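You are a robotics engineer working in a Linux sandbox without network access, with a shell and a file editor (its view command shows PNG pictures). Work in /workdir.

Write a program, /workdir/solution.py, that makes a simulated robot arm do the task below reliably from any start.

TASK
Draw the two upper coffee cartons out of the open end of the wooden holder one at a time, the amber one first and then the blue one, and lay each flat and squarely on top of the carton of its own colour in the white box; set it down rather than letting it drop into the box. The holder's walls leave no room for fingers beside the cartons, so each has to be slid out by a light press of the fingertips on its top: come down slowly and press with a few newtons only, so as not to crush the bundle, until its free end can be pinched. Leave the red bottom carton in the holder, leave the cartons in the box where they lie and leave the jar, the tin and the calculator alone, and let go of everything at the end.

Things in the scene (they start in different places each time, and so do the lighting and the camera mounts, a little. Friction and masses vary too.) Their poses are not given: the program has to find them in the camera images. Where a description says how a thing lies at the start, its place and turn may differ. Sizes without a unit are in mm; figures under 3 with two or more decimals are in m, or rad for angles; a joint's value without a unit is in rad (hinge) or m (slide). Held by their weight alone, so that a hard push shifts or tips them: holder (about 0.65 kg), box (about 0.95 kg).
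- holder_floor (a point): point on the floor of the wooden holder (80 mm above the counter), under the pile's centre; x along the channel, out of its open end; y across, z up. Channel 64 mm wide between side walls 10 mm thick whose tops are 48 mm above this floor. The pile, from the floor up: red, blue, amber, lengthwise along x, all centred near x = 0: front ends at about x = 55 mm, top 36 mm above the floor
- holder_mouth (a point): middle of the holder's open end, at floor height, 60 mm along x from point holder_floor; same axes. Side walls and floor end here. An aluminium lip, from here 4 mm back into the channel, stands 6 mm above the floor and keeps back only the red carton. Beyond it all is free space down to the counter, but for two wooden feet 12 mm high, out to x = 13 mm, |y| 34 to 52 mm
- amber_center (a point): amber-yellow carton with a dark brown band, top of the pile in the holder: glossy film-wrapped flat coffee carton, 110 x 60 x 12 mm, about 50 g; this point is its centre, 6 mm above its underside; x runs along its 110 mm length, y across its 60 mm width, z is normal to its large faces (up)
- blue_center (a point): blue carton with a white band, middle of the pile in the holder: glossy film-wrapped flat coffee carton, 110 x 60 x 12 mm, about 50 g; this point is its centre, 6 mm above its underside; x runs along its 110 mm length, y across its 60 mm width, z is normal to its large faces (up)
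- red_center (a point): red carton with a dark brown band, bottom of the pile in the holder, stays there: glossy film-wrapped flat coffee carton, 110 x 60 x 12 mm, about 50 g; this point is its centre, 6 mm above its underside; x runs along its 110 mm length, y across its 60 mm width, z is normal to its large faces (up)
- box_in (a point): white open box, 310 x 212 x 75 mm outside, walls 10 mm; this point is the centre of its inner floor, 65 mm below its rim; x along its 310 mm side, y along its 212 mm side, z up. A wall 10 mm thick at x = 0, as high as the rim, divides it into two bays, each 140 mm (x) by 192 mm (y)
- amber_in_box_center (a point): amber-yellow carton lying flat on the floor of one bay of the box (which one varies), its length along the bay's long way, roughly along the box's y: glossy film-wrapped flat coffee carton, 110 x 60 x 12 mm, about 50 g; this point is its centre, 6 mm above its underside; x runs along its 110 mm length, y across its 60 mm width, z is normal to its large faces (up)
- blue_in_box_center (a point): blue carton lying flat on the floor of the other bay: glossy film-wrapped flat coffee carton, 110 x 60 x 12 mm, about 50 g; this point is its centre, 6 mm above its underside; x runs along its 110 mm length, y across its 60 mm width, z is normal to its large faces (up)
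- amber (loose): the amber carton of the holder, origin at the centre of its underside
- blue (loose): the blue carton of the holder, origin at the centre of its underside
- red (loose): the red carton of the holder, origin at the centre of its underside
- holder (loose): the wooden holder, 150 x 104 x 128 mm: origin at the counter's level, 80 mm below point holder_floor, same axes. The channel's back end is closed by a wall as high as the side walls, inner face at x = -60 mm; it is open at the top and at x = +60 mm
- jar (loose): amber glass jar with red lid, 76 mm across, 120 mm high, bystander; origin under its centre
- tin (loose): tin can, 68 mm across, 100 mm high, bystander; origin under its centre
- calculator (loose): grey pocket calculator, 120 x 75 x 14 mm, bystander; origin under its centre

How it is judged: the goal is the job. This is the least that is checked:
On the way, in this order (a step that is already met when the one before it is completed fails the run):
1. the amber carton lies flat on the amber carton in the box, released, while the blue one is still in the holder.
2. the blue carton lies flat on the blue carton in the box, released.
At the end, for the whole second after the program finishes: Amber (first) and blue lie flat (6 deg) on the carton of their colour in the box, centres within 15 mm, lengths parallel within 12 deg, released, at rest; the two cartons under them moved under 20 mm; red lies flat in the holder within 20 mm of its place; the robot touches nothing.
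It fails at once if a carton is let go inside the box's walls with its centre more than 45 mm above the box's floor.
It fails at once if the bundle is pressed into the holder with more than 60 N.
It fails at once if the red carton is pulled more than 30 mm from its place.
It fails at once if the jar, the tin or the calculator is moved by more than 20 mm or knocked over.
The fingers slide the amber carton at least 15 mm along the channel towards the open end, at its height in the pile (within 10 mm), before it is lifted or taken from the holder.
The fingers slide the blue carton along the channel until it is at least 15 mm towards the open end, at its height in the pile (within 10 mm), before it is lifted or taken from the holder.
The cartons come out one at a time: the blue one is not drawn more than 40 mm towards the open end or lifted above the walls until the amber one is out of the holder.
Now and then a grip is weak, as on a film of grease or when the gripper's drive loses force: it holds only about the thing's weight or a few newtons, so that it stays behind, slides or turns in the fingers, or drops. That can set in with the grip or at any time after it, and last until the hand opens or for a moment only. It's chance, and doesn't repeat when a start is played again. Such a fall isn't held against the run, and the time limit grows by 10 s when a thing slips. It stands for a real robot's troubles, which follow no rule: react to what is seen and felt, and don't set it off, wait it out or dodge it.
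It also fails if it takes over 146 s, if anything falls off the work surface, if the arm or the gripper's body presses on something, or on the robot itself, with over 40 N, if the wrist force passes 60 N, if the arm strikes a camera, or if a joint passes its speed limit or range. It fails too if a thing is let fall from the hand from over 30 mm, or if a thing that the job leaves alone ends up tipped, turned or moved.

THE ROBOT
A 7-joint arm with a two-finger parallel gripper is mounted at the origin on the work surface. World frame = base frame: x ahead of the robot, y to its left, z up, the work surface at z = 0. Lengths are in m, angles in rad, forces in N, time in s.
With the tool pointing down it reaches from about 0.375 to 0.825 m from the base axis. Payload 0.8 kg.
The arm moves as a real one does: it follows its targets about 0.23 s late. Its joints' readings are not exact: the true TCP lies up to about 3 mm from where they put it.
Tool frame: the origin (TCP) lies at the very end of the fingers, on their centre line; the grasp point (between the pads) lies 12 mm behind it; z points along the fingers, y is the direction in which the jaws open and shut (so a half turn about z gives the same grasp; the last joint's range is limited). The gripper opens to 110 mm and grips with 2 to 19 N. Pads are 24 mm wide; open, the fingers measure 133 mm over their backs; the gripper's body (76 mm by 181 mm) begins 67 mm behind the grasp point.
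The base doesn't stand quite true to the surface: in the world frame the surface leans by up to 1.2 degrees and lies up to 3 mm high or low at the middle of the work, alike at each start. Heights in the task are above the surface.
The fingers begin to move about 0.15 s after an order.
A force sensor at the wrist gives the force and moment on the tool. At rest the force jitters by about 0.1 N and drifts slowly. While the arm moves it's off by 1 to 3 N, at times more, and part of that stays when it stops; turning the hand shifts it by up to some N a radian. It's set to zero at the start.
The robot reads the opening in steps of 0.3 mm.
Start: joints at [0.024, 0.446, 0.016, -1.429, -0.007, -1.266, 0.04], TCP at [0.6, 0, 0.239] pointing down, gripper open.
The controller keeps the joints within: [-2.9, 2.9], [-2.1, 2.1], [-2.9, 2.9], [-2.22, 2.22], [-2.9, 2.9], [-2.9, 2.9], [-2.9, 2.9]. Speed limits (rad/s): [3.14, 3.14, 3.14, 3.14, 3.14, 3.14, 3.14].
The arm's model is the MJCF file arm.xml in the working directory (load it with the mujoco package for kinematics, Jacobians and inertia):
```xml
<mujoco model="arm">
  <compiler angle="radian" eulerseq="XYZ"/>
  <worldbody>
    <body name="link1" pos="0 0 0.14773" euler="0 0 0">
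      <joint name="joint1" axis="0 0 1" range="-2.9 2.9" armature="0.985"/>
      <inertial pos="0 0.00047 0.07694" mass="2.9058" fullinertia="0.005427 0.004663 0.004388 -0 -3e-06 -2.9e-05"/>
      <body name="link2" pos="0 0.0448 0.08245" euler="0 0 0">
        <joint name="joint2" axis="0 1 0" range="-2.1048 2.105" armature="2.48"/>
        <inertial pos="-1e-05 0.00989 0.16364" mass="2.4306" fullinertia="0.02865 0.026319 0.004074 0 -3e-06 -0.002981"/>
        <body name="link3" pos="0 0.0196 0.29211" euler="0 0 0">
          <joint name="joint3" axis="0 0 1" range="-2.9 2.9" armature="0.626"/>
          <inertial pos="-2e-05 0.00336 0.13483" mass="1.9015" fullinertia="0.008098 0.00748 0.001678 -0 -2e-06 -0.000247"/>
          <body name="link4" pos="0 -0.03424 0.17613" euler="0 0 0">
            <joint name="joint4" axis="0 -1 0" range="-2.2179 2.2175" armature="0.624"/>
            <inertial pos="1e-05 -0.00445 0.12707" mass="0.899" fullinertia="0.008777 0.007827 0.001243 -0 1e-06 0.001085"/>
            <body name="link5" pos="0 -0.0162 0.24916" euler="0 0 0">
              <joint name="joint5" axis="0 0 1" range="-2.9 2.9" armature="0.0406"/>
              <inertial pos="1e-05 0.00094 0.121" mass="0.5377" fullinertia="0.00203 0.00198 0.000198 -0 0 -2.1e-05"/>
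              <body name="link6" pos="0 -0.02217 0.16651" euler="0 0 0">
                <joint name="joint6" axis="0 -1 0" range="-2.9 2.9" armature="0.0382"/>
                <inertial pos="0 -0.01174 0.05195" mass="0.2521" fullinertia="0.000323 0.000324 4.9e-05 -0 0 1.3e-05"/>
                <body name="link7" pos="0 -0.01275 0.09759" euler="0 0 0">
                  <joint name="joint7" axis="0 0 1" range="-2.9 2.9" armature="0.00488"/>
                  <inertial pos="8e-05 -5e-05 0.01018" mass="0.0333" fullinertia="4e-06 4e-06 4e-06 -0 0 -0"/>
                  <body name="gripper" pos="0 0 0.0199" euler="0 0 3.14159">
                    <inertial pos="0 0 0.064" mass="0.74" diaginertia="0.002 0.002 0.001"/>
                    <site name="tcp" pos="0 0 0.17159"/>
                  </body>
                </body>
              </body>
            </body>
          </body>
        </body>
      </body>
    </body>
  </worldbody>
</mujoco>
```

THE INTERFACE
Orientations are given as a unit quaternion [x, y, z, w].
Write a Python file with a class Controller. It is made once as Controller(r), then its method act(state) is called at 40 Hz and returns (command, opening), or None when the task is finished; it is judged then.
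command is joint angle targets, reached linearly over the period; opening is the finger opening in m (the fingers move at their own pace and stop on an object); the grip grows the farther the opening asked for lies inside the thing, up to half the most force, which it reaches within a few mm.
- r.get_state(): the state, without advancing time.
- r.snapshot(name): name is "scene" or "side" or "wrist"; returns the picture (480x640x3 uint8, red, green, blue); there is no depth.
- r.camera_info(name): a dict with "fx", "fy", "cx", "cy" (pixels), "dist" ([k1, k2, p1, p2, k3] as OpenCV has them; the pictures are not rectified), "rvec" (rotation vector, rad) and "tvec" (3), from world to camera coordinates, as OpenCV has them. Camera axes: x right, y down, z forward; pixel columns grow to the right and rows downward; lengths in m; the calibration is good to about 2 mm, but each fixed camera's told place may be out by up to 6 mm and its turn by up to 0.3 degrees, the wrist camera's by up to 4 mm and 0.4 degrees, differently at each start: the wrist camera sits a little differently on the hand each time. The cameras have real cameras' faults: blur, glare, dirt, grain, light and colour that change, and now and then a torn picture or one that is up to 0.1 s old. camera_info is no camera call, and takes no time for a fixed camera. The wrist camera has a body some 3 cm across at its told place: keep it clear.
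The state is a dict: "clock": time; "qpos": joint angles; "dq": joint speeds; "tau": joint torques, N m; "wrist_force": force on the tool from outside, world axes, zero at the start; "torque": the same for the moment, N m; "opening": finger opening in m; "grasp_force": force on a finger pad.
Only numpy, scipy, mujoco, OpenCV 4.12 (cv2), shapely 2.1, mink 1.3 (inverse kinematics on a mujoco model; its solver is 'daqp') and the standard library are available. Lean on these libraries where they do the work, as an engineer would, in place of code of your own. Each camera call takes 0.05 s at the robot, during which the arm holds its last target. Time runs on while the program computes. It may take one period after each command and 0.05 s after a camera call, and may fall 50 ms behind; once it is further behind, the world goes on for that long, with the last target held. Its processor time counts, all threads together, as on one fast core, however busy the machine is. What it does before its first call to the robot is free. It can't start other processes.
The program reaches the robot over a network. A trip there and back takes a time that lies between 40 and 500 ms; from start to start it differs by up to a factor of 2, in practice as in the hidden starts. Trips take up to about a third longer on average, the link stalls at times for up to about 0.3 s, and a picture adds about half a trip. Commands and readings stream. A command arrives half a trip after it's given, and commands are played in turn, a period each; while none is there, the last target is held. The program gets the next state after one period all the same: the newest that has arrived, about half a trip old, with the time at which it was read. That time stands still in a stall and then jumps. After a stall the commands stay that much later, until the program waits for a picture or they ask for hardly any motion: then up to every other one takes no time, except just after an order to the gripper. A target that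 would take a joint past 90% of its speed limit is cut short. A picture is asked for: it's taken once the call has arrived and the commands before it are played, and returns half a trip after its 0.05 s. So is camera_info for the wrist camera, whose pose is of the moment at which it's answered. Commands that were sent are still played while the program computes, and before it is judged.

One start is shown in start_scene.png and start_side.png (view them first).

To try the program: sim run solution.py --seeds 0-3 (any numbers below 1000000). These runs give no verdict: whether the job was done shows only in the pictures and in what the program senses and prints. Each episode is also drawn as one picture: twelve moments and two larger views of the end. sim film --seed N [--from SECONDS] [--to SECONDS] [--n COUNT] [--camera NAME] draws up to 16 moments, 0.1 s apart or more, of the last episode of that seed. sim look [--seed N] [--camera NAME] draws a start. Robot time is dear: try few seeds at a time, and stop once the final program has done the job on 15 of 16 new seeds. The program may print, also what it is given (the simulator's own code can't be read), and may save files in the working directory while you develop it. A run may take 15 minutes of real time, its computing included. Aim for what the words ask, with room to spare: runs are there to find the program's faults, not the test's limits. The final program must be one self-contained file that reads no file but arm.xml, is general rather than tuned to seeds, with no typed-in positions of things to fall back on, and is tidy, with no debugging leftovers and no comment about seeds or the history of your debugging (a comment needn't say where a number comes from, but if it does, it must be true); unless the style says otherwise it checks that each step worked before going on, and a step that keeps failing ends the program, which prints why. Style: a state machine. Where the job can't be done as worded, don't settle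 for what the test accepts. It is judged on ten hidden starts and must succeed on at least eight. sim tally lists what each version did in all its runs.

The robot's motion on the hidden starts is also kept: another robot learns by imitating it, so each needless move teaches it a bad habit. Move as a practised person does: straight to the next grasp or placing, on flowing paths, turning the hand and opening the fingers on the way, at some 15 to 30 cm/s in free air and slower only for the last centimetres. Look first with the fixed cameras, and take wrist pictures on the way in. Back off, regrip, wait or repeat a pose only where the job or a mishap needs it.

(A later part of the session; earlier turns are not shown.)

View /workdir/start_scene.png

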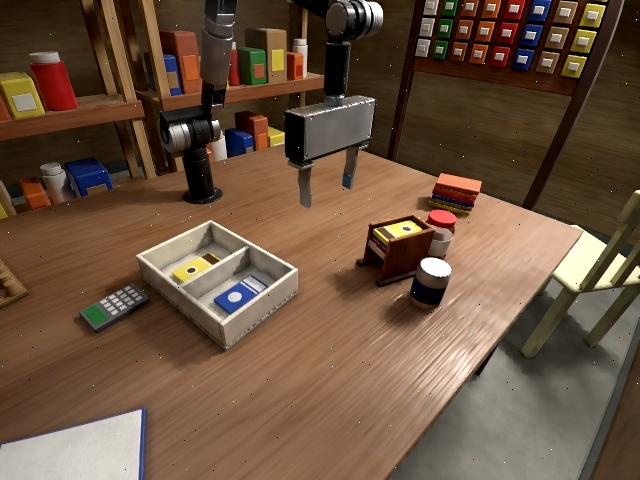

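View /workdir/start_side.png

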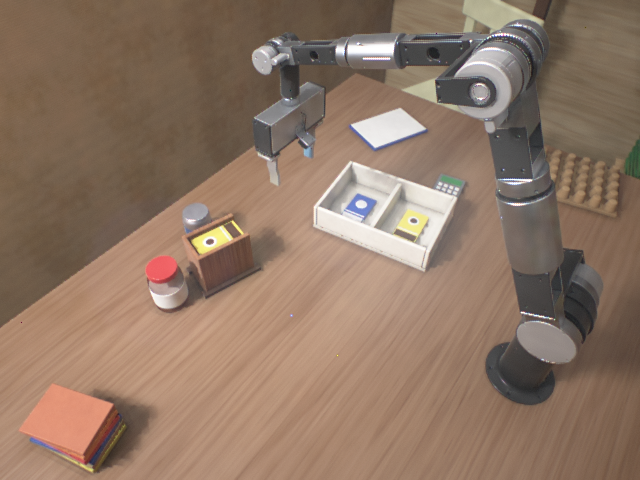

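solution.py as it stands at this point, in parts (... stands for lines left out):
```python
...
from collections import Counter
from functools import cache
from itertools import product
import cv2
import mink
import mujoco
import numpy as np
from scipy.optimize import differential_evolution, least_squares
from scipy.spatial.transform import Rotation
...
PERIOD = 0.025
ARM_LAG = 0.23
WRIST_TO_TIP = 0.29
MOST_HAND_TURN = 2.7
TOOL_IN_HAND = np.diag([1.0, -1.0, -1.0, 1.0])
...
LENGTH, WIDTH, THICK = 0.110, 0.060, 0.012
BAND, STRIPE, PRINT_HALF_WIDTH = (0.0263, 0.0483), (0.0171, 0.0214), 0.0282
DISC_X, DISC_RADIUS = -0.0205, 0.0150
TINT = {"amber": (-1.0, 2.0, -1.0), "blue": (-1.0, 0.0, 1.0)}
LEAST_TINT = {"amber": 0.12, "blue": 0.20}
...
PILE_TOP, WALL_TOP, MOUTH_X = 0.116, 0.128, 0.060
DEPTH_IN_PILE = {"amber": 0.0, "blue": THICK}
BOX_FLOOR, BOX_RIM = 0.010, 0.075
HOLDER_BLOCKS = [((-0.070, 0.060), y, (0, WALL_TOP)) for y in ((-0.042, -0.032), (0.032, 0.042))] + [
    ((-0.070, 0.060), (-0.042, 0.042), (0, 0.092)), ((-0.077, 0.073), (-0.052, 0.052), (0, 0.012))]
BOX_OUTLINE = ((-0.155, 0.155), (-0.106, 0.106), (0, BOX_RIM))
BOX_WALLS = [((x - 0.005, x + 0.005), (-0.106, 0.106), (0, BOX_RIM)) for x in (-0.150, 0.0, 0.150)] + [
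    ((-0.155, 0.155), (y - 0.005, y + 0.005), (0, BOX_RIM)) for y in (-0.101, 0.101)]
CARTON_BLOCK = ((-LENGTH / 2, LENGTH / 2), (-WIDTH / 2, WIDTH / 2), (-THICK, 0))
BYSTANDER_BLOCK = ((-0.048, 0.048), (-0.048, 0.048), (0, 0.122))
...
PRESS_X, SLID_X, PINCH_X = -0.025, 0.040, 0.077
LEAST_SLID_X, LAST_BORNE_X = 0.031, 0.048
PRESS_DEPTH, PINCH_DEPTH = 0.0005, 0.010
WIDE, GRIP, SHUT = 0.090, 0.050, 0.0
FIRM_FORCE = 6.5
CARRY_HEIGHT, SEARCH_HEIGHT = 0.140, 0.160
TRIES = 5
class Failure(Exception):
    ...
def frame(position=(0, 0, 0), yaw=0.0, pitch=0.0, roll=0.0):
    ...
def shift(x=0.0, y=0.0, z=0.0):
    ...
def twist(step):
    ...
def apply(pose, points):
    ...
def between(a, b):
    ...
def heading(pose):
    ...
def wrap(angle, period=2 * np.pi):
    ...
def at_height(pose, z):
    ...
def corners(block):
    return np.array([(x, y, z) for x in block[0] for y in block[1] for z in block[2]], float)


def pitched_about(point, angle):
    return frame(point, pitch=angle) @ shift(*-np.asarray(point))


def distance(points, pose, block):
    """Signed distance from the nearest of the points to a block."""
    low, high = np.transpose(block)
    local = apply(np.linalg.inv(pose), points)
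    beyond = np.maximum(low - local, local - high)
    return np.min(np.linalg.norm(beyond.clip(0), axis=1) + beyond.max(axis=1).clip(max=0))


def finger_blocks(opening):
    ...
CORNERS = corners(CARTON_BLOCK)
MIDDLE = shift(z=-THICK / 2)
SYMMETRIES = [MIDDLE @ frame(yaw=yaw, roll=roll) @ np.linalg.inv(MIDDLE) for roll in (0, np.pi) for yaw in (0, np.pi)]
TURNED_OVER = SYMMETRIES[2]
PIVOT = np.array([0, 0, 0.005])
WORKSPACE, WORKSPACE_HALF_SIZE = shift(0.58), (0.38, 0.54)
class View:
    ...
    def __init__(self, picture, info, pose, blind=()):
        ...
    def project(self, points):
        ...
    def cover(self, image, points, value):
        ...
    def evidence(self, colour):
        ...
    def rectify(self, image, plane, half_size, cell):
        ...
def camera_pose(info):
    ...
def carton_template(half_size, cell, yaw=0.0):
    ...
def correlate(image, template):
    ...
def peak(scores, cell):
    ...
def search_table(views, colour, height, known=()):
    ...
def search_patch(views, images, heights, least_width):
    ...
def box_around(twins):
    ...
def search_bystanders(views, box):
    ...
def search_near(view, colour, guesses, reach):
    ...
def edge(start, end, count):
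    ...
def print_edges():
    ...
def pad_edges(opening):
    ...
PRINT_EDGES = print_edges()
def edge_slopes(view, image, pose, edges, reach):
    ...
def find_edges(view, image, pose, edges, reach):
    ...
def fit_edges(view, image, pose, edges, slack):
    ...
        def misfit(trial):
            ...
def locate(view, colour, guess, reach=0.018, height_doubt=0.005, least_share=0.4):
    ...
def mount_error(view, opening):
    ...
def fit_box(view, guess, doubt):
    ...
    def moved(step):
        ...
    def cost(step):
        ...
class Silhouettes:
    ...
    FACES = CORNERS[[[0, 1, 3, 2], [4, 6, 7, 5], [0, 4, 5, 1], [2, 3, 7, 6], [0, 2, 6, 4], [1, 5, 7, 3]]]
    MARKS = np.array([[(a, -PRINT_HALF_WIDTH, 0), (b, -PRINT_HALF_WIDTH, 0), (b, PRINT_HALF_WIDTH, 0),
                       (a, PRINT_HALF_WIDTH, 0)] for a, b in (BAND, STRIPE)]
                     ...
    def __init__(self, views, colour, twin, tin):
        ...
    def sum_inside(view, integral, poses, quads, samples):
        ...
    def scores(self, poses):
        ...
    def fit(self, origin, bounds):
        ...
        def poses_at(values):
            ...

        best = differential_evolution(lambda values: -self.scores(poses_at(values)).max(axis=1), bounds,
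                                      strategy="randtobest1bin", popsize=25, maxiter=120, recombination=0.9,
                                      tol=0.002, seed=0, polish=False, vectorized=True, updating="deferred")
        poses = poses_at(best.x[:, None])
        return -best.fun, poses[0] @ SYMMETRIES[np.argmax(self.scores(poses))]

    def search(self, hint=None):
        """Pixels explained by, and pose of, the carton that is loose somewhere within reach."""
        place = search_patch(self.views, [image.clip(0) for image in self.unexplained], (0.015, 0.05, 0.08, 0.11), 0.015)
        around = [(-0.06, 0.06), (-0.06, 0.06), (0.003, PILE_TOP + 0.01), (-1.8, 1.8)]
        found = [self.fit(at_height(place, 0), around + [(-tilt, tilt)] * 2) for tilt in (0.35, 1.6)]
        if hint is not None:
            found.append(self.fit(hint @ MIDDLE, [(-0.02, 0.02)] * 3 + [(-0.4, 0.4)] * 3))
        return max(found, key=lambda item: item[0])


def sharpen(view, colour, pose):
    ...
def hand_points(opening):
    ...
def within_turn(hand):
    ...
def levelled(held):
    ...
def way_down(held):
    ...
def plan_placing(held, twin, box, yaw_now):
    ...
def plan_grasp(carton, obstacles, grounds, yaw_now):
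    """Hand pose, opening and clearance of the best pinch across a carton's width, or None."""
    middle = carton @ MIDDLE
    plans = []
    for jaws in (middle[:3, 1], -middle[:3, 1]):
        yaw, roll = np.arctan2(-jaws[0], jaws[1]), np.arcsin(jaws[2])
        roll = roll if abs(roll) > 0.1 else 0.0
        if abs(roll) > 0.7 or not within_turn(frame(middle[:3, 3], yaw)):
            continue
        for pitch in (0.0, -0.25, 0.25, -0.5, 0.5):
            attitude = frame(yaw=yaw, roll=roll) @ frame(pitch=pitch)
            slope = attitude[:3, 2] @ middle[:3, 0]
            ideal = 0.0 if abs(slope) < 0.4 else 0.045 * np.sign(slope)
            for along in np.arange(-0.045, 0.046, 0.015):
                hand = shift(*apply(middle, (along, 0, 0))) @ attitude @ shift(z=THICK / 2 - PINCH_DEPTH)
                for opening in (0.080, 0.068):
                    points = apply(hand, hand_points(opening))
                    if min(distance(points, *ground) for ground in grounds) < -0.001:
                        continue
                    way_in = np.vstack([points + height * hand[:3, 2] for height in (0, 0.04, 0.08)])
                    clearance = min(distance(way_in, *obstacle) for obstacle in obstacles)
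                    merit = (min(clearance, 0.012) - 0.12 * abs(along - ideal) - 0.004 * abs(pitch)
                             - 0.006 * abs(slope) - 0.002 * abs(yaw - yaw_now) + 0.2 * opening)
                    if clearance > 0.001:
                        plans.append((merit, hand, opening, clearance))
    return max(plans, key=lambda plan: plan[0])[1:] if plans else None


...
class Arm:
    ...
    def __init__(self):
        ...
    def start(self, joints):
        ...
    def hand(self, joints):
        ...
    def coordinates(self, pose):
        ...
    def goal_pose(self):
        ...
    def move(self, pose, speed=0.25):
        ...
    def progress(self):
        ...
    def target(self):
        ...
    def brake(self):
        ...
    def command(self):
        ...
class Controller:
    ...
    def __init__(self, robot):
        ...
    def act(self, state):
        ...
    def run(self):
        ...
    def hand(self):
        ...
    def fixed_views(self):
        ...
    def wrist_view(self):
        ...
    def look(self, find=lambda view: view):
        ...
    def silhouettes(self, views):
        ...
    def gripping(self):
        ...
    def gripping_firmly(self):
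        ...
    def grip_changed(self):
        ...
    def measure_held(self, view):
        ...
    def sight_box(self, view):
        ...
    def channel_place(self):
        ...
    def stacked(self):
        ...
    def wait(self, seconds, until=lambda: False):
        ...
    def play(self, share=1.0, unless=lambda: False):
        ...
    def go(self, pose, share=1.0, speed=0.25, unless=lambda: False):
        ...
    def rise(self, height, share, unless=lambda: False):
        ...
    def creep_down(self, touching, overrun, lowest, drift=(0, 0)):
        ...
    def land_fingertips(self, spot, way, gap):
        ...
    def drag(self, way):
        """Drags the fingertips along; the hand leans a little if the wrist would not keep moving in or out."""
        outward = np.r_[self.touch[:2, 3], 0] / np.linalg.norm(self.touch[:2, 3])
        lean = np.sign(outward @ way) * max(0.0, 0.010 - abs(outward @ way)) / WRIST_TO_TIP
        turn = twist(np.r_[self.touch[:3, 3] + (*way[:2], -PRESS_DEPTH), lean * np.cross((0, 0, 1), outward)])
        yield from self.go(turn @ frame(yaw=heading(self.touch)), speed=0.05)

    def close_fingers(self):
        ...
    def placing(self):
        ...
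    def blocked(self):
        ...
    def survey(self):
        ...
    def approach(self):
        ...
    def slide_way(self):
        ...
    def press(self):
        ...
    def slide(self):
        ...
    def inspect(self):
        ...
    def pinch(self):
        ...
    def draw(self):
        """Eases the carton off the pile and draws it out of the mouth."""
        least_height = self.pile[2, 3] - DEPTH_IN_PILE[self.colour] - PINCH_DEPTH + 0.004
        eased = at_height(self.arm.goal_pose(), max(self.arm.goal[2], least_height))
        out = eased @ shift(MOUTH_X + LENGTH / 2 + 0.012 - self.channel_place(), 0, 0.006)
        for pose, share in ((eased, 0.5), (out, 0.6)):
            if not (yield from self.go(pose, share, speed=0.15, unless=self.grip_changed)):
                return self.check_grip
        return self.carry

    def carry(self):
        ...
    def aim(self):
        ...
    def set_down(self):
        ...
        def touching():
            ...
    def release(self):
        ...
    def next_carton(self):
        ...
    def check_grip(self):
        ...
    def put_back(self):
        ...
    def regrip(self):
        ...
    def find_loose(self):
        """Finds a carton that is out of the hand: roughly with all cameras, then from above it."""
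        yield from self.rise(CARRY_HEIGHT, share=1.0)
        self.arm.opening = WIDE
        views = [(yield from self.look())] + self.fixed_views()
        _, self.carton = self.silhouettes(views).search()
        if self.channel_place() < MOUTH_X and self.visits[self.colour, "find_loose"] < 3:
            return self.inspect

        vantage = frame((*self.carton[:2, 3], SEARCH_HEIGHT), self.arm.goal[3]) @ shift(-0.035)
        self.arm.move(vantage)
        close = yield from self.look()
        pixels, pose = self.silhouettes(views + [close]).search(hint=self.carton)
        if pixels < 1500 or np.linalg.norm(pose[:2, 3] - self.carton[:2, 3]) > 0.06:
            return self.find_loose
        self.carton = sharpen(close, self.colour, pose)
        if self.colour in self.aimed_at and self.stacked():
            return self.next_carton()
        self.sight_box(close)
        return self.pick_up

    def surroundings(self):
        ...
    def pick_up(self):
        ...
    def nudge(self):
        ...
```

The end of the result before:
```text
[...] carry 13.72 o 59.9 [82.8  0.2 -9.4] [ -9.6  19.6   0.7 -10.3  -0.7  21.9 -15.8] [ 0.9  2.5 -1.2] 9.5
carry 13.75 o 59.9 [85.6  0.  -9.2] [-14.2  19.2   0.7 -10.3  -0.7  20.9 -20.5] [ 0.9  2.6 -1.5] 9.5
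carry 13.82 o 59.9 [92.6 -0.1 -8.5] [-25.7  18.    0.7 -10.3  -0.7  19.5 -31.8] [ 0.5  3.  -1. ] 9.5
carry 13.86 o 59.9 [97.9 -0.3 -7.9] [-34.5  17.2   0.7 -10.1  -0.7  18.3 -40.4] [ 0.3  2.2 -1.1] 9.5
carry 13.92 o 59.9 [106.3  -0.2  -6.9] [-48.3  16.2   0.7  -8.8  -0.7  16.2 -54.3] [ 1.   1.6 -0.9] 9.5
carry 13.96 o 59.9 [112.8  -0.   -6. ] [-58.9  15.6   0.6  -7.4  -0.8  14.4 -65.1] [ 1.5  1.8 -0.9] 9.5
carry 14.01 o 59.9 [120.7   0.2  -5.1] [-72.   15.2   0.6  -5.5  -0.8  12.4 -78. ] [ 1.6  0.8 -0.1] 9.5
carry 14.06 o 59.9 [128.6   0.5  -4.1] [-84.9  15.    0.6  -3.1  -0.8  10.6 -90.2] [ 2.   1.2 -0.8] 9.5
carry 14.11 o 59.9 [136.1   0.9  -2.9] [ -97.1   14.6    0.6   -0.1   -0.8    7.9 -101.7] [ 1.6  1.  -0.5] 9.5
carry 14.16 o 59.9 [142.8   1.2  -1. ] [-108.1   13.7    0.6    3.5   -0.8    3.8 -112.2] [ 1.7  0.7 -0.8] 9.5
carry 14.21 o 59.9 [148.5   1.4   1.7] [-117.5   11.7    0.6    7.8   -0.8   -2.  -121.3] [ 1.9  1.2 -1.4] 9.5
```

```bash
cd /workdir && cp solution.py sol_v8.py && python - <<'E'
s=open('solution.py').read()
s=s.replace('''def distance(points, pose, block):''','''def leaned(pose, angle):
    """The pose turned about its own origin, so that its z axis leans away from the robot's base."""
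    outward = np.r_[pose[:2, 3], 0] / np.linalg.norm(pose[:2, 3])
    return twist(np.r_[pose[:3, 3], angle * np.cross((0, 0, 1), outward)]) @ shift(*-pose[:3, 3]) @ pose


def raised(pose, height):
    """The hand's pose raised from the shoulder, so that it does not swerve while elbow and wrist reverse."""
    return leaned(shift(z=height) @ pose, -height / np.linalg.norm(pose[:2, 3]))


def distance(points, pose, block):''')
s=s.replace('''        outward = np.r_[self.touch[:2, 3], 0] / np.linalg.norm(self.touch[:2, 3])
        lean = np.sign(outward @ way) * max(0.0, 0.010 - abs(outward @ way)) / WRIST_TO_TIP
        turn = twist(np.r_[self.touch[:3, 3] + (*way[:2], -PRESS_DEPTH), lean * np.cross((0, 0, 1), outward)])
        yield from self.go(turn @ frame(yaw=heading(self.touch)), speed=0.05)
''','''        outward = way[:2] @ self.touch[:2, 3] / np.linalg.norm(self.touch[:2, 3])
        lean = np.sign(outward) * max(0.0, 0.010 - abs(outward)) / WRIST_TO_TIP
        yield from self.go(leaned(shift(*way[:2], -PRESS_DEPTH) @ self.touch, lean), speed=0.05)
''')
s=s.replace('''        eased = at_height(self.arm.goal_pose(), max(self.arm.goal[2], least_height))
        out = eased @ shift(MOUTH_X + LENGTH / 2 + 0.012 - self.channel_place(), 0, 0.006)
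''','''        eased = raised(self.arm.goal_pose(), max(0.0, least_height - self.arm.goal[2]))
        way = self.arm.goal_pose()[:2, 0] * (MOUTH_X + LENGTH / 2 + 0.012 - self.channel_place())
        out = raised(shift(*way) @ eased, 0.006)
''')
open('solution.py','w').write(s)
E
python - <<'E'
import numpy as np,solution as S
np.set_printoptions(precision=1,suppress=True)
for x,y in((.6,.04),(.48,-.1),(.72,.1)):
  a=S.Arm();a.start(np.array([0.024, 0.446, 0.016, -1.429, -0.007, -1.266, 0.04]))
  T=S.frame((x,y,.106),-1.5)
  def q(T):
    a.move(T)
    for _ in range(200):o=a.command()[0]
    return o
  q1=q(S.shift(z=.004)@T);q0=q(T);print((q0-q1)*1e3,(q(S.raised(T,.004))-q0)*1e3)
E
cat mc.py | head -30
```

```text
[ 0.   4.7 -0.1 -3.4 -0.1  8.1  0.1] [ 0.1 -8.1 -0.1 -2.5 -0.1  1.1  0.2]
[ 0.1  5.8 -0.1 -3.6 -0.1  9.4  0.1] [ 0.2 -9.9 -0.1 -2.7 -0.2  0.9  0.3]
[ 0.   3.5 -0.  -3.8 -0.   7.3  0. ] [ 0.1 -7.  -0.1 -2.8 -0.1  1.3  0.1]
from replica import *
from multiprocessing import Pool
import traceback
def slip_early(which):
    def f(g,n):
        if n not in which:return None
        return (round(g.uniform(0,2.6) if g.random()<.85 else g.uniform(2.6,4.5),2),99 if g.random()<.7 else round(g.uniform(.1,.6),2),round(g.uniform(1.5,5),1),round(float(np.exp(g.uniform(np.log(.1),np.log(1.7)))),2))
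    return f
def one(seed,verbose=False):
    w=World(seed,slip_early({1+seed%2}));tr=[]
    class C(S.Controller):pass
    def wr(n):
        f=getattr(S.Controller,n)
        def g(s):
            tr.append(n+(str(w.where(s.colour)).replace(' ','').replace("'",'') if n in('pick_up','find_loose','nudge') or (n=='set_down' and abs(S.levelled(s.held)[0])>.1) else ''))
            if verbose: print(f'{w.d.time:.1f}',n,w.where(s.colour),round(w.peak),round(w.bodypeak),'err',None if s.carton is None else (s.arm.coordinates(S.between(w.pose(s.colour),s.carton@S.MIDDLE))*[1e3,1e3,1e3,57,57,57]).round().tolist(),len(w.pics),file=sys.stderr)
            return (yield from f(s))
        g.__name__=n;setattr(C,n,g)
    for n in 'survey approach press slide inspect pinch draw carry aim set_down release check_grip put_back regrip find_loose pick_up nudge turn_over'.split():
        if hasattr(S.Controller,n):wr(n)
    with contextlib.redirect_stdout(io.StringIO()) as o:
        try:w.run(C)
        except Exception: print(traceback.format_exc())
    if verbose:
        I=w.pics+[w.pics[0]*0]*(-len(w.pics)%6);cv2.imwrite('m.png',cv2.resize(np.vstack([np.hstack(I[k:k+6]) for k in range(0,len(I),6)])[:,:,::-1],None,fx=.5,fy=.5,interpolation=cv2.INTER_AREA))
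    t=' '.join(tr).replace('approach press slide inspect pinch draw','N').replace('carry aim set_down release','P').replace('survey ','')
    return seed,w.verdict() or 'OK',[e[1] for e in w.events if e[1]],f'{w.d.time:.0f}s {w.peak:.0f}N',t,'' if 'Both' in o.getvalue() else o.getvalue().strip()
if __name__=='__main__':
    if len(sys.argv)==2 and ':' not in sys.argv[1] and ',' not in sys.argv[1]: print(*one(int(sys.argv[1]),True))
    else:
```

```bash
cd /workdir && export OMP_NUM_THREADS=1 OPENBLAS_NUM_THREADS=1 MALLOC_TRIM_THRESHOLD_=2000000000 MALLOC_MMAP_THRESHOLD_=2000000000; time python mc.py 0:40 2>&1 | cut -c1-260
```

```text
0 OK [(1.65, 99, 2.2, 1.11)] 61s 6N N carry check_grip carry aim set_down(hand,86,0,DOWN,149) release find_loose(box,0,0,up,27) pick_up(box,0,0,up,27) P N P 
1 ['blue-facedown'] [(1.31, 99, 1.7, 0.95)] 47s 34N N P N carry check_grip find_loose(table,0,0,DOWN,5) pick_up(table,0,0,DOWN,5) P 
2 OK [(0.07, 0.12, 3.7, 0.34)] 42s 6N N check_grip draw P N P 
3 OK [(0.09, 99, 1.8, 0.82)] 43s 6N N P N check_grip regrip inspect pinch draw P 
4 OK [(2.43, 0.24, 2.7, 0.16)] 53s 5N N carry aim find_loose(box,-30,-1,up,55) pick_up(box,-30,-1,up,55) P N P 
5 OK [(2.56, 99, 4.2, 0.88)] 73s 6N N P N carry aim set_down check_grip find_loose(box,0,0,up,27) find_loose(box,0,0,up,27) find_loose(box,0,0,up,27) find_loose(box,0,0,up,27) pick_up(box,0,0,up,27) P 
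6 OK [(0.94, 99, 3.8, 0.53)] 46s 11N N carry check_grip find_loose(table,43,10,up,47) pick_up(table,43,10,up,47) carry aim set_down(hand,15,0,up,144) release N P 
7 OK [(1.01, 0.21, 4.0, 0.17)] 45s 6N N P N carry check_grip P 
8 OK [(1.67, 99, 3.8, 0.11)] 48s 7N N carry check_grip find_loose(table,0,0,up,5) pick_up(table,0,0,up,5) P N P 
9 ['blue-facedown'] [(0.81, 99, 2.4, 0.19)] 49s 6N N P N carry check_grip find_loose(table,0,0,DOWN,5) pick_up(table,0,0,DOWN,5) P 
10 OK [(0.86, 99, 1.7, 0.7)] 47s 9N N carry check_grip find_loose(table,62,0,up,51) pick_up(table,62,0,up,51) carry aim set_down(hand,62,0,up,146) release N P 
11 OK [(0.05, 0.39, 2.1, 0.13)] 43s 6N N P N check_grip draw P 
12 OK [(2.45, 0.36, 2.1, 0.18)] 53s 10N N carry check_grip find_loose(table,43,0,up,42) pick_up(table,43,0,up,42) carry aim set_down(hand,14,0,up,143) release N P 
13 OK [(1.9, 99, 5.0, 0.19)] 51s 6N N P N carry check_grip find_loose(table,0,0,up,5) pick_up(table,0,0,up,5) P 
14 OK [(1.29, 0.35, 1.7, 0.36)] 47s 9N N carry check_grip find_loose(table,59,0,up,50) pick_up(table,59,0,up,50) carry aim set_down(hand,45,0,up,139) release N P 
15 OK [(0.96, 99, 4.4, 0.38)] 50s 10N N P N carry check_grip find_loose(table,0,0,up,5) pick_up(table,0,0,up,5) carry aim set_down(hand,14,0,up,139) release 
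16 OK [(1.06, 99, 2.4, 0.88)] 52s 11N N carry check_grip find_loose(table,50,0,up,46) pick_up(table,49,0,up,45) carry aim set_down(hand,21,0,up,143) release N P 
17 OK [(2.52, 99, 5.0, 1.39)] 44s 6N N P N carry check_grip carry aim set_down(hand,75,0,up,139) release 
18 OK [(4.02, 99, 2.3, 0.46)] 54s 6N N carry aim set_down check_grip find_loose(box,0,0,up,27) pick_up(box,0,0,up,27) P N P 
19 OK [(1.86, 99, 4.1, 1.32)] 63s 7N N P N carry check_grip carry aim set_down(hand,84,0,up,149) release find_loose(box,0,0,up,27) pick_up(box,0,0,up,27) P 
20 ['amber-facedown'] [(2.42, 99, 4.6, 0.12)] 54s 29N N carry check_grip find_loose(table,0,0,DOWN,5) pick_up(table,0,0,DOWN,5) P N P 
21 OK [(0.75, 99, 2.9, 0.13)] 46s 6N N P N carry check_grip find_loose(holder,0,0,up,97) inspect pinch draw P 
22 OK [(2.25, 99, 3.8, 0.1)] 48s 6N N carry aim find_loose(box,-33,0,up,57) pick_up(box,-33,0,up,57) P N P 
23 OK [(1.82, 0.54, 1.7, 0.84)] 68s 19N N P N carry check_grip find_loose(table,89,0,DOWN,54) pick_up(table,89,0,DOWN,54) carry aim set_down(hand,89,0,DOWN,150) release find_loose(box,0,0,up,27) pick_up(box,0,0,up,27) P 
24 OK [(2.54, 99, 4.6, 1.41)] 51s 5N N carry aim set_down(hand,69,0,up,99) release find_loose(box,0,0,up,27) pick_up(box,0,0,up,27) P N P 
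25 OK [(2.21, 99, 4.4, 0.57)] 52s 11N N P N carry check_grip find_loose(table,47,0,up,44) pick_up(table,47,0,up,44) carry aim set_down(hand,18,0,up,144) release 
26 OK [(3.12, 99, 4.1, 0.16)] 53s 6N N carry aim set_down check_grip find_loose(box,0,0,up,27) pick_up(box,0,0,up,27) P N P 
27 OK [(2.45, 99, 3.3, 0.16)] 45s 6N N P N carry aim find_loose(box,0,0,up,27) pick_up(box,0,0,up,27) P 
28 OK [(1.5, 0.26, 1.6, 0.3)] 49s 6N N carry check_grip find_loose(table,0,0,up,5) pick_up(table,0,0,up,5) P N P 
29 OK [(0.04, 99, 3.9, 0.1)] 49s 5N N P N check_grip regrip inspect pinch draw P 
30 OK [(3.1, 0.27, 3.0, 1.16)] 45s 26N N carry aim set_down check_grip set_down release N P 
31 OK [(1.72, 0.41, 2.1, 0.23)] 51s 10N N P N carry aim find_loose(box,-35,0,up,58) pick_up(box,-35,0,up,58) carry aim set_down(hand,-6,0,up,144) release 
32 OK [(2.09, 99, 3.3, 1.08)] 62s 6N N carry check_grip carry aim set_down(hand,83,0,DOWN,147) release find_loose(box,0,0,up,27) pick_up(box,0,0,up,27) P N P 
33 OK [(0.62, 99, 4.5, 0.85)] 50s 6N N P N check_grip put_back check_grip regrip inspect pinch draw P 
34 OK [(1.5, 99, 4.5, 0.46)] 55s 5N N carry check_grip find_loose(table,0,0,up,5) pick_up(table,0,0,up,5) P N P 
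35 OK [(0.85, 99, 2.9, 0.62)] 46s 5N N P N carry check_grip find_loose(table,0,0,up,5) pick_up(table,0,0,up,5) P 
36 OK [(0.93, 99, 2.6, 0.54)] 46s 9N N carry check_grip find_loose(table,78,0,up,55) pick_up(table,78,0,up,55) carry aim set_down(hand,78,0,up,150) release N P 
37 ['blue-facedown'] [(3.36, 99, 4.3, 0.79)] 51s 6N N P N carry aim set_down check_grip find_loose(box,0,0,DOWN,27) pick_up(box,0,0,DOWN,27) P 
38 OK [(2.37, 99, 4.9, 1.21)] 65s 6N N carry aim set_down(hand,82,0,DOWN,95) carry aim set_down(hand,30,0,up,222) release find_loose(box,0,0,up,27) pick_up(box,0,0,up,27) P N P 
39 OK [(2.55, 99, 4.0, 1.43)] 44s 5N N P N carry aim set_down(hand,77,0,up,96) release 

real	5m53.271s
user	18m46.926s
sys	2m46.570s
```

```bash
cd /workdir && export OMP_NUM_THREADS=1 OPENBLAS_NUM_THREADS=1 MALLOC_TRIM_THRESHOLD_=2000000000 MALLOC_MMAP_THRESHOLD_=2000000000; for s in 1 20 5; do python mc.py $s 2>&1 | cut -c1-200 | tail -22; echo; done
```

```text
8.6 inspect ('holder', 0, 0, 'up', 109) 4 0 err [-7.0, -1.0, 0.0, -0.0, -0.0, 0.0] 4
10.3 pinch ('holder', 0, 0, 'up', 109) 4 0 err [1.0, -0.0, -0.0, -0.0, -0.0, -0.0] 5
11.7 draw ('hand', 0, 0, 'up', 109) 4 0 err [2.0, -0.0, -0.0, 0.0, -0.0, 0.0] 5
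12.5 carry ('hand', 0, 0, 'up', 114) 4 0 err [-11.0, -0.0, -5.0, 0.0, -0.0, -0.0] 5
14.8 aim ('hand', 0, 0, 'up', 143) 4 0 err [-372.0, -226.0, -34.0, -29.0, -0.0, -0.0] 5
15.6 set_down ('hand', 0, 0, 'up', 143) 4 0 err [1.0, -0.0, 1.0, 0.0, -0.0, -0.0] 6
17.8 release ('hand', 0, 0, 'up', 27) 4 0 err [-49.0, 0.0, 116.0, 0.0, -0.0, -0.0] 6
19.6 approach ('holder', 0, 0, 'up', 97) 6 0 err [0.0, -1.0, -0.0, -0.0, 0.0, 0.0] 7
23.2 press ('holder', 0, 0, 'up', 97) 6 0 err [0.0, -1.0, -0.0, -0.0, 0.0, 0.0] 8
25.5 slide ('holder', 0, 0, 'up', 97) 6 0 err [-0.0, -1.0, -0.0, -0.0, 0.0, -0.0] 8
26.6 inspect ('holder', 0, 0, 'up', 97) 6 0 err [-6.0, -1.0, -0.0, -0.0, -0.0, 0.0] 8
28.3 pinch ('holder', 0, 0, 'up', 97) 6 0 err [1.0, -0.0, -0.0, -0.0, -0.0, 0.0] 9
29.8 draw ('hand', 0, 0, 'up', 97) 6 0 err [2.0, -0.0, -0.0, 0.0, -0.0, 0.0] 9
30.6 carry ('hand', 0, 0, 'up', 102) 6 0 err [-11.0, -0.0, -4.0, 0.0, -0.0, -0.0] 9
31.3 check_grip ('table', 30, 0, 'DOWN', 34) 6 0 err [179.0, -28.0, 33.0, 172.0, 30.0, 175.0] 9
32.2 find_loose ('table', 0, 0, 'DOWN', 5) 6 0 err [174.0, -40.0, -92.0, 170.0, 0.0, 179.0] 10
35.4 pick_up ('table', 0, 0, 'DOWN', 5) 6 0 err [-0.0, -0.0, 2.0, -0.0, -1.0, -6.0] 14
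39.7 carry ('hand', 0, 0, 'DOWN', 33) 34 0 err [-0.0, 3.0, 30.0, 0.0, -1.0, -6.0] 14
41.2 aim ('hand', 0, -5, 'DOWN', 142) 34 0 err [184.0, -132.0, 151.0, 38.0, 2.0, -11.0] 14
42.1 set_down ('hand', 0, -6, 'DOWN', 141) 34 0 err [-0.0, 0.0, 0.0, 0.0, -0.0, -6.0] 15
44.2 release ('hand', 0, -6, 'DOWN', 30) 34 0 err [77.0, -12.0, -110.0, -0.0, -0.0, -6.0] 15
1 ['blue-facedown'] [(1.31, 99, 1.7, 0.95)] 47s 34N N P N carry check_grip find_loose(table,0,0,DOWN,5) pick_up(table,0,0,DOWN,5) P 

10.3 inspect ('holder', 0, 0, 'up', 109) 4 0 err [-3.0, -0.0, -0.0, -0.0, -0.0, 0.0] 4
12.3 pinch ('holder', 0, 0, 'up', 109) 4 0 err [1.0, 0.0, -0.0, -0.0, -0.0, 0.0] 5
13.9 draw ('hand', 0, 0, 'up', 109) 4 0 err [1.0, 0.0, -0.0, -0.0, -0.0, 0.0] 5
14.7 carry ('hand', 0, 0, 'up', 113) 4 0 err [-4.0, 0.0, -4.0, -0.0, -0.0, -0.0] 5
16.5 check_grip ('table', 0, 0, 'DOWN', 4) 4 0 err [-26.0, -211.0, -105.0, 168.0, -1.0, -179.0] 5
17.7 find_loose ('table', 0, 0, 'DOWN', 5) 4 0 err [-25.0, -211.0, -104.0, 168.0, 0.0, -179.0] 6
22.8 pick_up ('table', 0, 0, 'DOWN', 5) 4 0 err [2.0, -0.0, -1.0, -0.0, -8.0, -7.0] 10
27.2 carry ('hand', 0, 0, 'DOWN', 22) 29 0 err [2.0, 2.0, 16.0, 0.0, -8.0, -7.0] 10
28.2 aim ('hand', 0, -4, 'DOWN', 138) 29 0 err [60.0, -36.0, 134.0, 17.0, -6.0, -11.0] 10
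29.3 set_down ('hand', 0, -7, 'DOWN', 140) 29 0 err [0.0, 0.0, 1.0, -1.0, -0.0, -7.0] 11
31.6 release ('hand', 0, -7, 'DOWN', 31) 29 0 err [78.0, -15.0, -108.0, -0.0, -0.0, -7.0] 11
33.6 approach ('holder', 0, 0, 'up', 97) 29 0 err [-1.0, 1.0, -0.0, -0.0, 0.0, -0.0] 12
36.9 press ('holder', 0, 0, 'up', 97) 29 0 err [-0.0, -0.0, -0.0, -0.0, 0.0, -0.0] 13
39.7 slide ('holder', 0, 0, 'up', 97) 29 0 err [-0.0, -0.0, -0.0, -0.0, 0.0, -0.0] 13
40.9 inspect ('holder', 0, 0, 'up', 97) 29 0 err [-2.0, -0.0, -0.0, -0.0, 0.0, 0.0] 13
42.9 pinch ('holder', 0, 0, 'up', 97) 29 0 err [1.0, 0.0, -0.0, -0.0, -0.0, -0.0] 14
44.6 draw ('hand', 0, 0, 'up', 97) 29 0 err [1.0, 0.0, -0.0, -0.0, -0.0, 0.0] 14
45.4 carry ('hand', 0, 0, 'up', 101) 29 0 err [-4.0, 0.0, -3.0, -0.0, -0.0, -0.0] 14
46.8 aim ('hand', 0, 0, 'up', 144) 29 0 err [-196.0, -65.0, -47.0, -20.0, -0.0, -0.0] 14
47.9 set_down ('hand', 0, 0, 'up', 143) 29 0 err [0.0, 0.0, -0.0, -0.0, -0.0, -0.0] 15
51.0 release ('hand', 0, 0, 'up', 27) 29 0 err [-51.0, -5.0, 116.0, 4.0, -0.0, -0.0] 15
20 ['amber-facedown'] [(2.42, 99, 4.6, 0.12)] 54s 29N N carry check_grip find_loose(table,0,0,DOWN,5) pick_up(table,0,0,DOWN,5) P N P 

17.4 set_down ('hand', 0, 0, 'up', 143) 5 0 err [0.0, -0.0, 1.0, 0.0, 0.0, -0.0] 6
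20.4 release ('hand', 0, 0, 'up', 27) 5 0 err [-53.0, 1.0, 116.0, 0.0, 0.0, -0.0] 6
22.5 approach ('holder', 0, 0, 'up', 97) 5 0 err [-1.0, -1.0, -0.0, -0.0, 0.0, 0.0] 7
25.7 press ('holder', 0, 0, 'up', 97) 5 0 err [-1.0, -0.0, -0.0, -0.0, 0.0, 0.0] 8
28.5 slide ('holder', 0, 0, 'up', 97) 5 0 err [-1.0, 0.0, -0.0, -0.0, 0.0, -0.0] 8
29.6 inspect ('holder', 0, 0, 'up', 97) 5 0 err [-4.0, 0.0, -0.0, -0.0, -0.0, -0.0] 8
31.6 pinch ('holder', 0, 0, 'up', 97) 5 0 err [1.0, -0.0, -0.0, 0.0, -0.0, 0.0] 9
33.3 draw ('hand', 0, 0, 'up', 97) 5 0 err [1.0, -0.0, -0.0, 0.0, -0.0, -0.0] 9
34.1 carry ('hand', 0, 0, 'up', 100) 5 0 err [-4.0, -0.0, -3.0, 0.0, -0.0, -0.0] 9
34.9 aim ('hand', 0, 0, 'up', 134) 5 0 err [-103.0, 13.0, -37.0, -1.0, 0.0, -1.0] 9
36.1 set_down ('hand', 64, 0, 'DOWN', 94) 5 0 err [75.0, -0.0, 42.0, -179.0, 64.0, -179.0] 10
37.0 check_grip ('box', 0, 0, 'up', 27) 5 0 err [-92.0, -0.0, 116.0, -0.0, -0.0, -0.0] 10
38.1 find_loose ('box', 0, 0, 'up', 27) 5 0 err [-92.0, -0.0, 116.0, -0.0, -0.0, -0.0] 11
44.1 find_loose ('box', 0, 0, 'up', 27) 5 0 err [-64.0, -276.0, 10.0, -173.0, -48.0, -47.0] 15
49.5 find_loose ('box', 0, 0, 'up', 27) 5 0 err [-50.0, 9.0, -14.0, -159.0, 55.0, -80.0] 19
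55.2 find_loose ('box', 0, 0, 'up', 27) 5 0 err [-205.0, -305.0, 7.0, 4.0, 53.0, 50.0] 23
60.8 pick_up ('box', 0, 0, 'up', 27) 5 0 err [0.0, 0.0, 1.0, -0.0, 2.0, 0.0] 27
64.9 carry ('hand', 0, 0, 'up', 38) 5 0 err [0.0, -0.0, -10.0, -0.0, 2.0, 0.0] 27
65.8 aim ('hand', 0, 0, 'up', 138) 5 0 err [52.0, -1.0, -110.0, -0.0, 2.0, 0.0] 27
66.9 set_down ('hand', 0, 0, 'up', 143) 5 0 err [0.0, -0.0, 1.0, 0.0, -0.0, 0.0] 28
69.7 release ('hand', 0, 0, 'up', 27) 5 0 err [-79.0, -1.0, 116.0, 0.0, -0.0, 0.0] 28
5 OK [(2.56, 99, 4.2, 0.88)] 73s 6N N P N carry aim set_down check_grip find_loose(box,0,0,up,27) find_loose(box,0,0,up,27) find_loose(box,0,0,up,27) find_loose(box,0,0,up,27) pick_up(box,0,0,up,27) P
```

```bash
cd /workdir && python - <<'E'
import cv2
m=cv2.imread('m.png');print(m.shape);cv2.imwrite('m2.png',m[240:1200])
E
```

View /workdir/m2.png

```text
(1200, 1920, 3)
```

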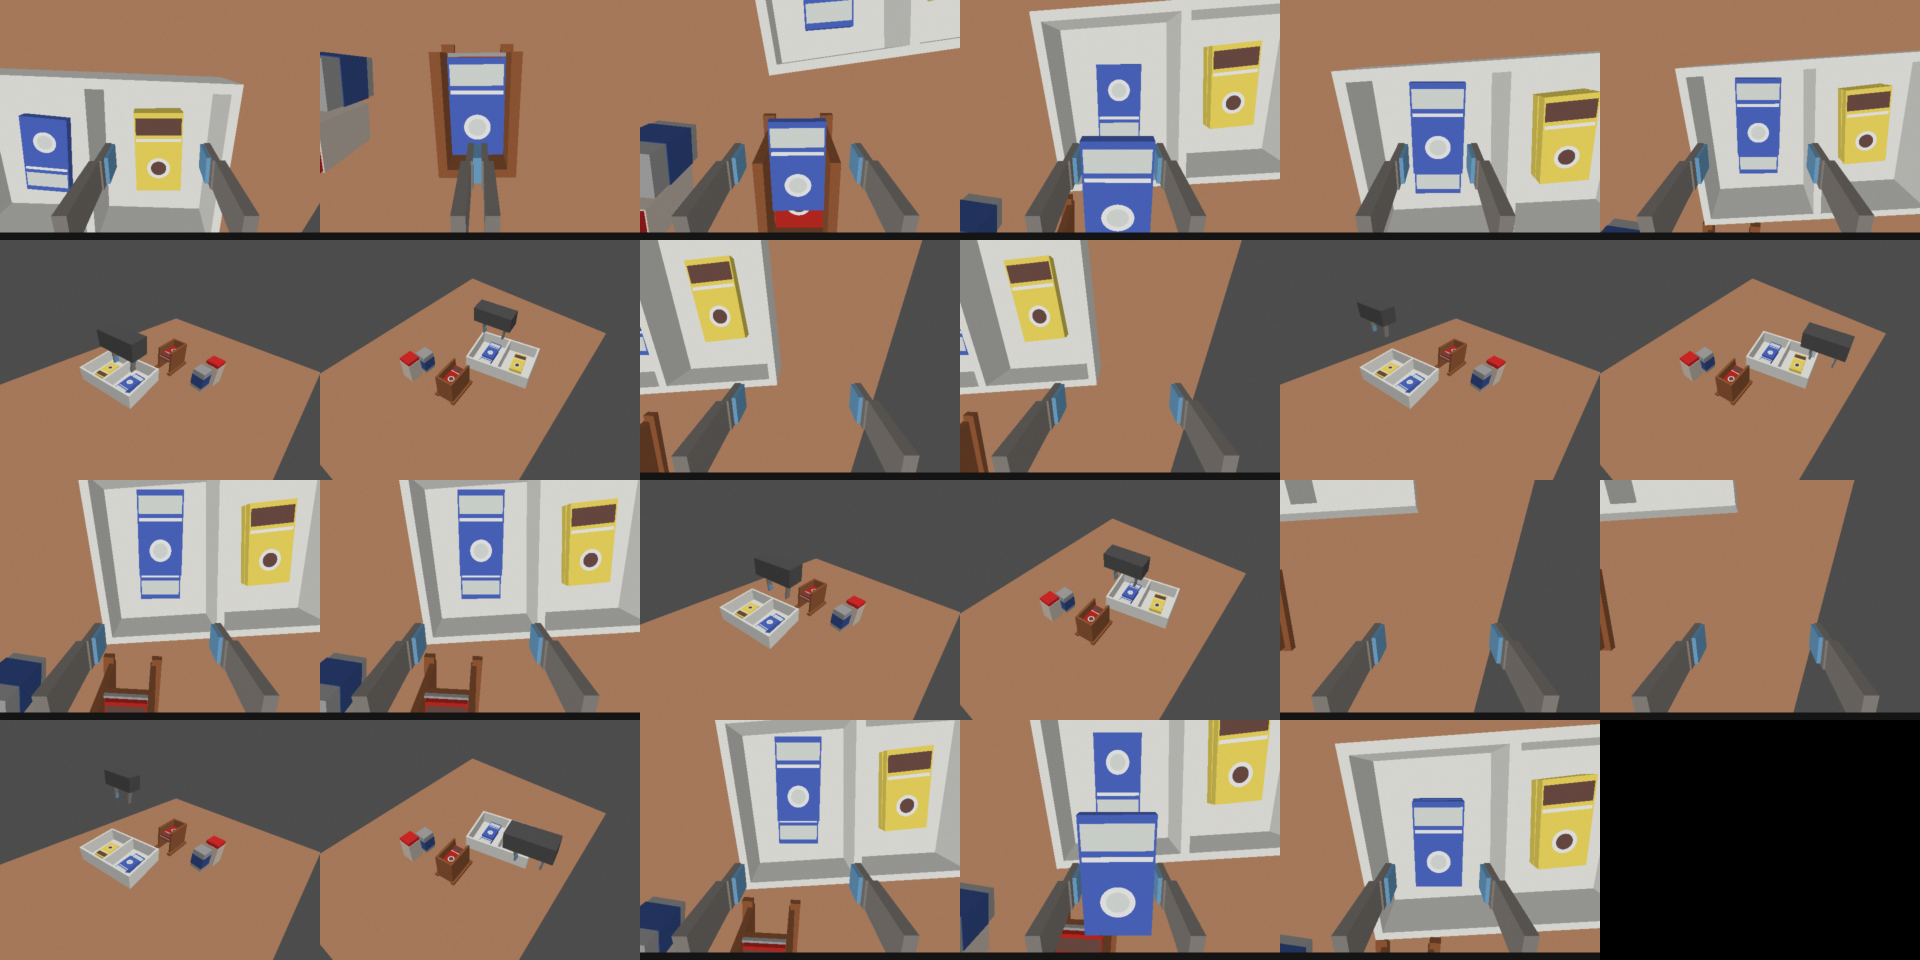

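```bash
cd /workdir && python - <<'E'
s=open('solution.py').read()
s=s.replace('''    def search(self, hint=None):
        """Pixels explained by, and pose of, the carton that is loose somewhere within reach."""''','''    def search(self, hint):
        """Pixels explained by, and pose of, the carton that is loose near a hint or anywhere within reach."""''')
s=s.replace('''        if hint is not None:
            found.append(self.fit(hint @ MIDDLE, [(-0.02, 0.02)] * 3 + [(-0.4, 0.4)] * 3))
''','''        found.append(self.fit(hint @ MIDDLE, [(-0.045, 0.045), (-0.025, 0.025), (-0.02, 0.02)] + [(-0.4, 0.4)] * 3))
''')
s=s.replace("self.silhouettes(views).search()","self.silhouettes(views).search(hint=self.twins[self.colour] @ shift(z=THICK))")
s=s.replace("roll if abs(roll) > 0.1 else","roll if abs(roll) > 0.18 else")
open('solution.py','w').write(s)
E
export OMP_NUM_THREADS=1 OPENBLAS_NUM_THREADS=1 MALLOC_TRIM_THRESHOLD_=2000000000 MALLOC_MMAP_THRESHOLD_=2000000000; python mc.py 1,5,20,0,19,32,37,18 2>&1 | cut -c1-260;  python mc.py 40:72 2>&1 | cut -c1-260
```

```text
1 ['blue-facedown'] [(1.31, 99, 1.7, 0.95)] 47s 6N N P N carry check_grip find_loose(table,0,0,DOWN,5) pick_up(table,0,0,DOWN,5) P 
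5 OK [(2.56, 99, 4.2, 0.88)] 55s 5N N P N carry aim set_down check_grip find_loose(box,0,0,up,27) pick_up(box,0,0,up,27) P 
20 ['amber-facedown'] [(2.42, 99, 4.6, 0.12)] 56s 6N N carry check_grip find_loose(table,0,0,DOWN,5) pick_up(table,0,0,DOWN,5) P N P 
0 OK [(1.65, 99, 2.2, 1.11)] 60s 6N N carry check_grip carry aim set_down(hand,86,0,DOWN,149) release find_loose(box,0,0,up,27) pick_up(box,0,0,up,27) P N P 
19 OK [(1.86, 99, 4.1, 1.32)] 63s 7N N P N carry check_grip carry aim set_down(hand,84,0,up,149) release find_loose(box,0,0,up,27) pick_up(box,0,0,up,27) P 
32 OK [(2.09, 99, 3.3, 1.08)] 62s 6N N carry check_grip carry aim set_down(hand,83,0,DOWN,147) release find_loose(box,0,0,up,27) pick_up(box,0,0,up,27) P N P 
37 ['blue-facedown'] [(3.36, 99, 4.3, 0.79)] 51s 6N N P N carry aim set_down check_grip find_loose(box,0,0,DOWN,27) pick_up(box,0,0,DOWN,27) P 
18 OK [(4.02, 99, 2.3, 0.46)] 55s 6N N carry aim set_down check_grip find_loose(box,0,0,up,27) pick_up(box,0,0,up,27) P N P 
40 OK [(2.03, 0.13, 4.6, 1.11)] 39s 8N N carry aim set_down(hand,22,0,up,126) release N P 
41 OK [(3.29, 0.22, 1.8, 0.16)] 57s 6N N P N carry aim set_down check_grip find_loose(box,0,0,up,27) pick_up(box,0,0,up,27) P 
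42 OK [(1.94, 99, 4.9, 0.25)] 60s 22N N carry check_grip find_loose(table,0,0,up,5) pick_up(table,0,0,up,5) find_loose(table,0,0,up,5) pick_up(table,0,0,up,5) P N P 
43 OK [(2.37, 99, 3.5, 0.11)] 47s 6N N P N carry aim find_loose(box,0,0,up,27) pick_up(box,0,0,up,27) P 
44 OK [(0.35, 99, 3.3, 0.63)] 47s 6N N check_grip regrip inspect pinch draw P N P 
45 OK [(4.0, 99, 2.5, 0.46)] 56s 6N N P N carry aim set_down check_grip find_loose(box,0,0,up,27) pick_up(box,0,0,up,27) P 
46 ['amber-facedown'] [(2.09, 99, 4.1, 0.98)] 48s 6N N carry check_grip carry check_grip find_loose(box,0,0,DOWN,27) pick_up(box,0,0,DOWN,27) P N P 
47 OK [(2.59, 99, 4.4, 0.62)] 46s 6N N P N carry aim find_loose(box,35,0,up,59) pick_up(box,32,0,up,56) P 
48 OK [(0.08, 0.54, 4.2, 0.28)] 42s 7N N check_grip draw P N P 
49 OK [(1.45, 99, 4.4, 1.63)] 38s 6N N P N carry check_grip carry aim set_down(hand,14,0,up,132) release 
50 OK [(2.54, 0.53, 4.6, 0.95)] 49s 22N N carry aim carry aim set_down(hand,85,0,DOWN,139) P N P 
51 OK [(2.0, 0.15, 1.5, 1.35)] 46s 8N N P N carry aim set_down(hand,45,1,up,112) release 
52 ['amber', 'blue', 'force'] [(3.1, 99, 3.2, 1.21)] 41s 99N N carry aim set_down carry aim set_down(hand,89,0,up,163) carry aim set_down(hand,89,0,DOWN,163) carry aim set_down(hand,89,0,DOWN,163) carry aim set_down(hand,89,0,up,163) Stopped at the amber carto
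53 OK [(1.55, 99, 3.8, 0.13)] 57s 6N N P N carry check_grip find_loose(table,0,0,up,5) pick_up(table,0,0,up,5) P 
54 OK [(1.96, 99, 4.8, 0.24)] 57s 6N N carry check_grip find_loose(table,0,0,up,5) pick_up(table,0,0,up,5) P N P 
55 OK [(0.03, 99, 1.5, 0.3)] 47s 6N N P N check_grip regrip inspect pinch draw P 
56 OK [(0.21, 99, 3.9, 0.46)] 44s 5N N check_grip regrip inspect pinch draw P N P 
57 OK [(1.36, 0.52, 2.4, 0.11)] 46s 6N N P N carry check_grip find_loose(table,0,0,up,5) pick_up(table,0,0,up,5) P 
58 OK [(0.84, 99, 2.4, 1.5)] 46s 6N N carry check_grip draw carry aim set_down(hand,27,0,up,122) release N P 
59 OK [(1.38, 99, 2.2, 0.28)] 48s 7N N P N carry check_grip find_loose(table,0,0,up,5) pick_up(table,0,0,up,5) P 
60 OK [(2.48, 99, 2.9, 0.65)] 44s 6N N carry aim find_loose(box,31,0,up,55) pick_up(box,31,0,up,55) P N P 
61 OK [(4.16, 99, 3.3, 0.28)] 49s 6N N P N carry aim set_down check_grip find_loose(box,0,0,up,27) pick_up(box,0,0,up,27) P 
62 OK [(2.36, 0.24, 5.0, 0.2)] 53s 7N N carry aim find_loose(box,-35,-3,up,58) pick_up(box,-35,-3,up,58) carry aim set_down(hand,-35,-2,up,132) release N P 
63 OK [(0.39, 99, 4.4, 1.44)] 48s 6N N P N check_grip put_back check_grip regrip inspect pinch draw P 
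64 OK [(2.32, 99, 1.9, 0.63)] 48s 5N N carry aim find_loose(box,30,1,up,55) pick_up(box,30,1,up,55) P N P 
65 OK [(3.49, 99, 2.4, 1.64)] 42s 6N N P N carry aim set_down check_grip set_down(hand,8,0,up,83) release 
66 OK [(3.36, 0.53, 2.4, 0.49)] 53s 6N N carry aim set_down check_grip find_loose(box,0,0,up,27) pick_up(box,0,0,up,27) P N P 
67 OK [(3.26, 99, 3.9, 0.18)] 50s 6N N P N carry aim set_down check_grip find_loose(box,0,0,up,27) pick_up(box,0,0,up,27) P 
68 OK [(0.41, 99, 4.7, 0.11)] 44s 6N N check_grip regrip inspect pinch draw P N P 
69 OK [(2.24, 99, 2.1, 0.12)] 53s 7N N P N carry aim find_loose(box,-56,2,up,68) pick_up(box,-56,2,up,68) carry aim set_down(hand,-27,2,up,127) release 
70 OK [(2.38, 0.59, 1.7, 0.14)] 46s 5N N carry aim find_loose(box,-33,0,up,57) pick_up(box,-33,0,up,57) P N P 
71 OK [(0.49, 99, 2.9, 1.25)] 47s 6N N P N check_grip put_back check_grip regrip inspect pinch draw P
```

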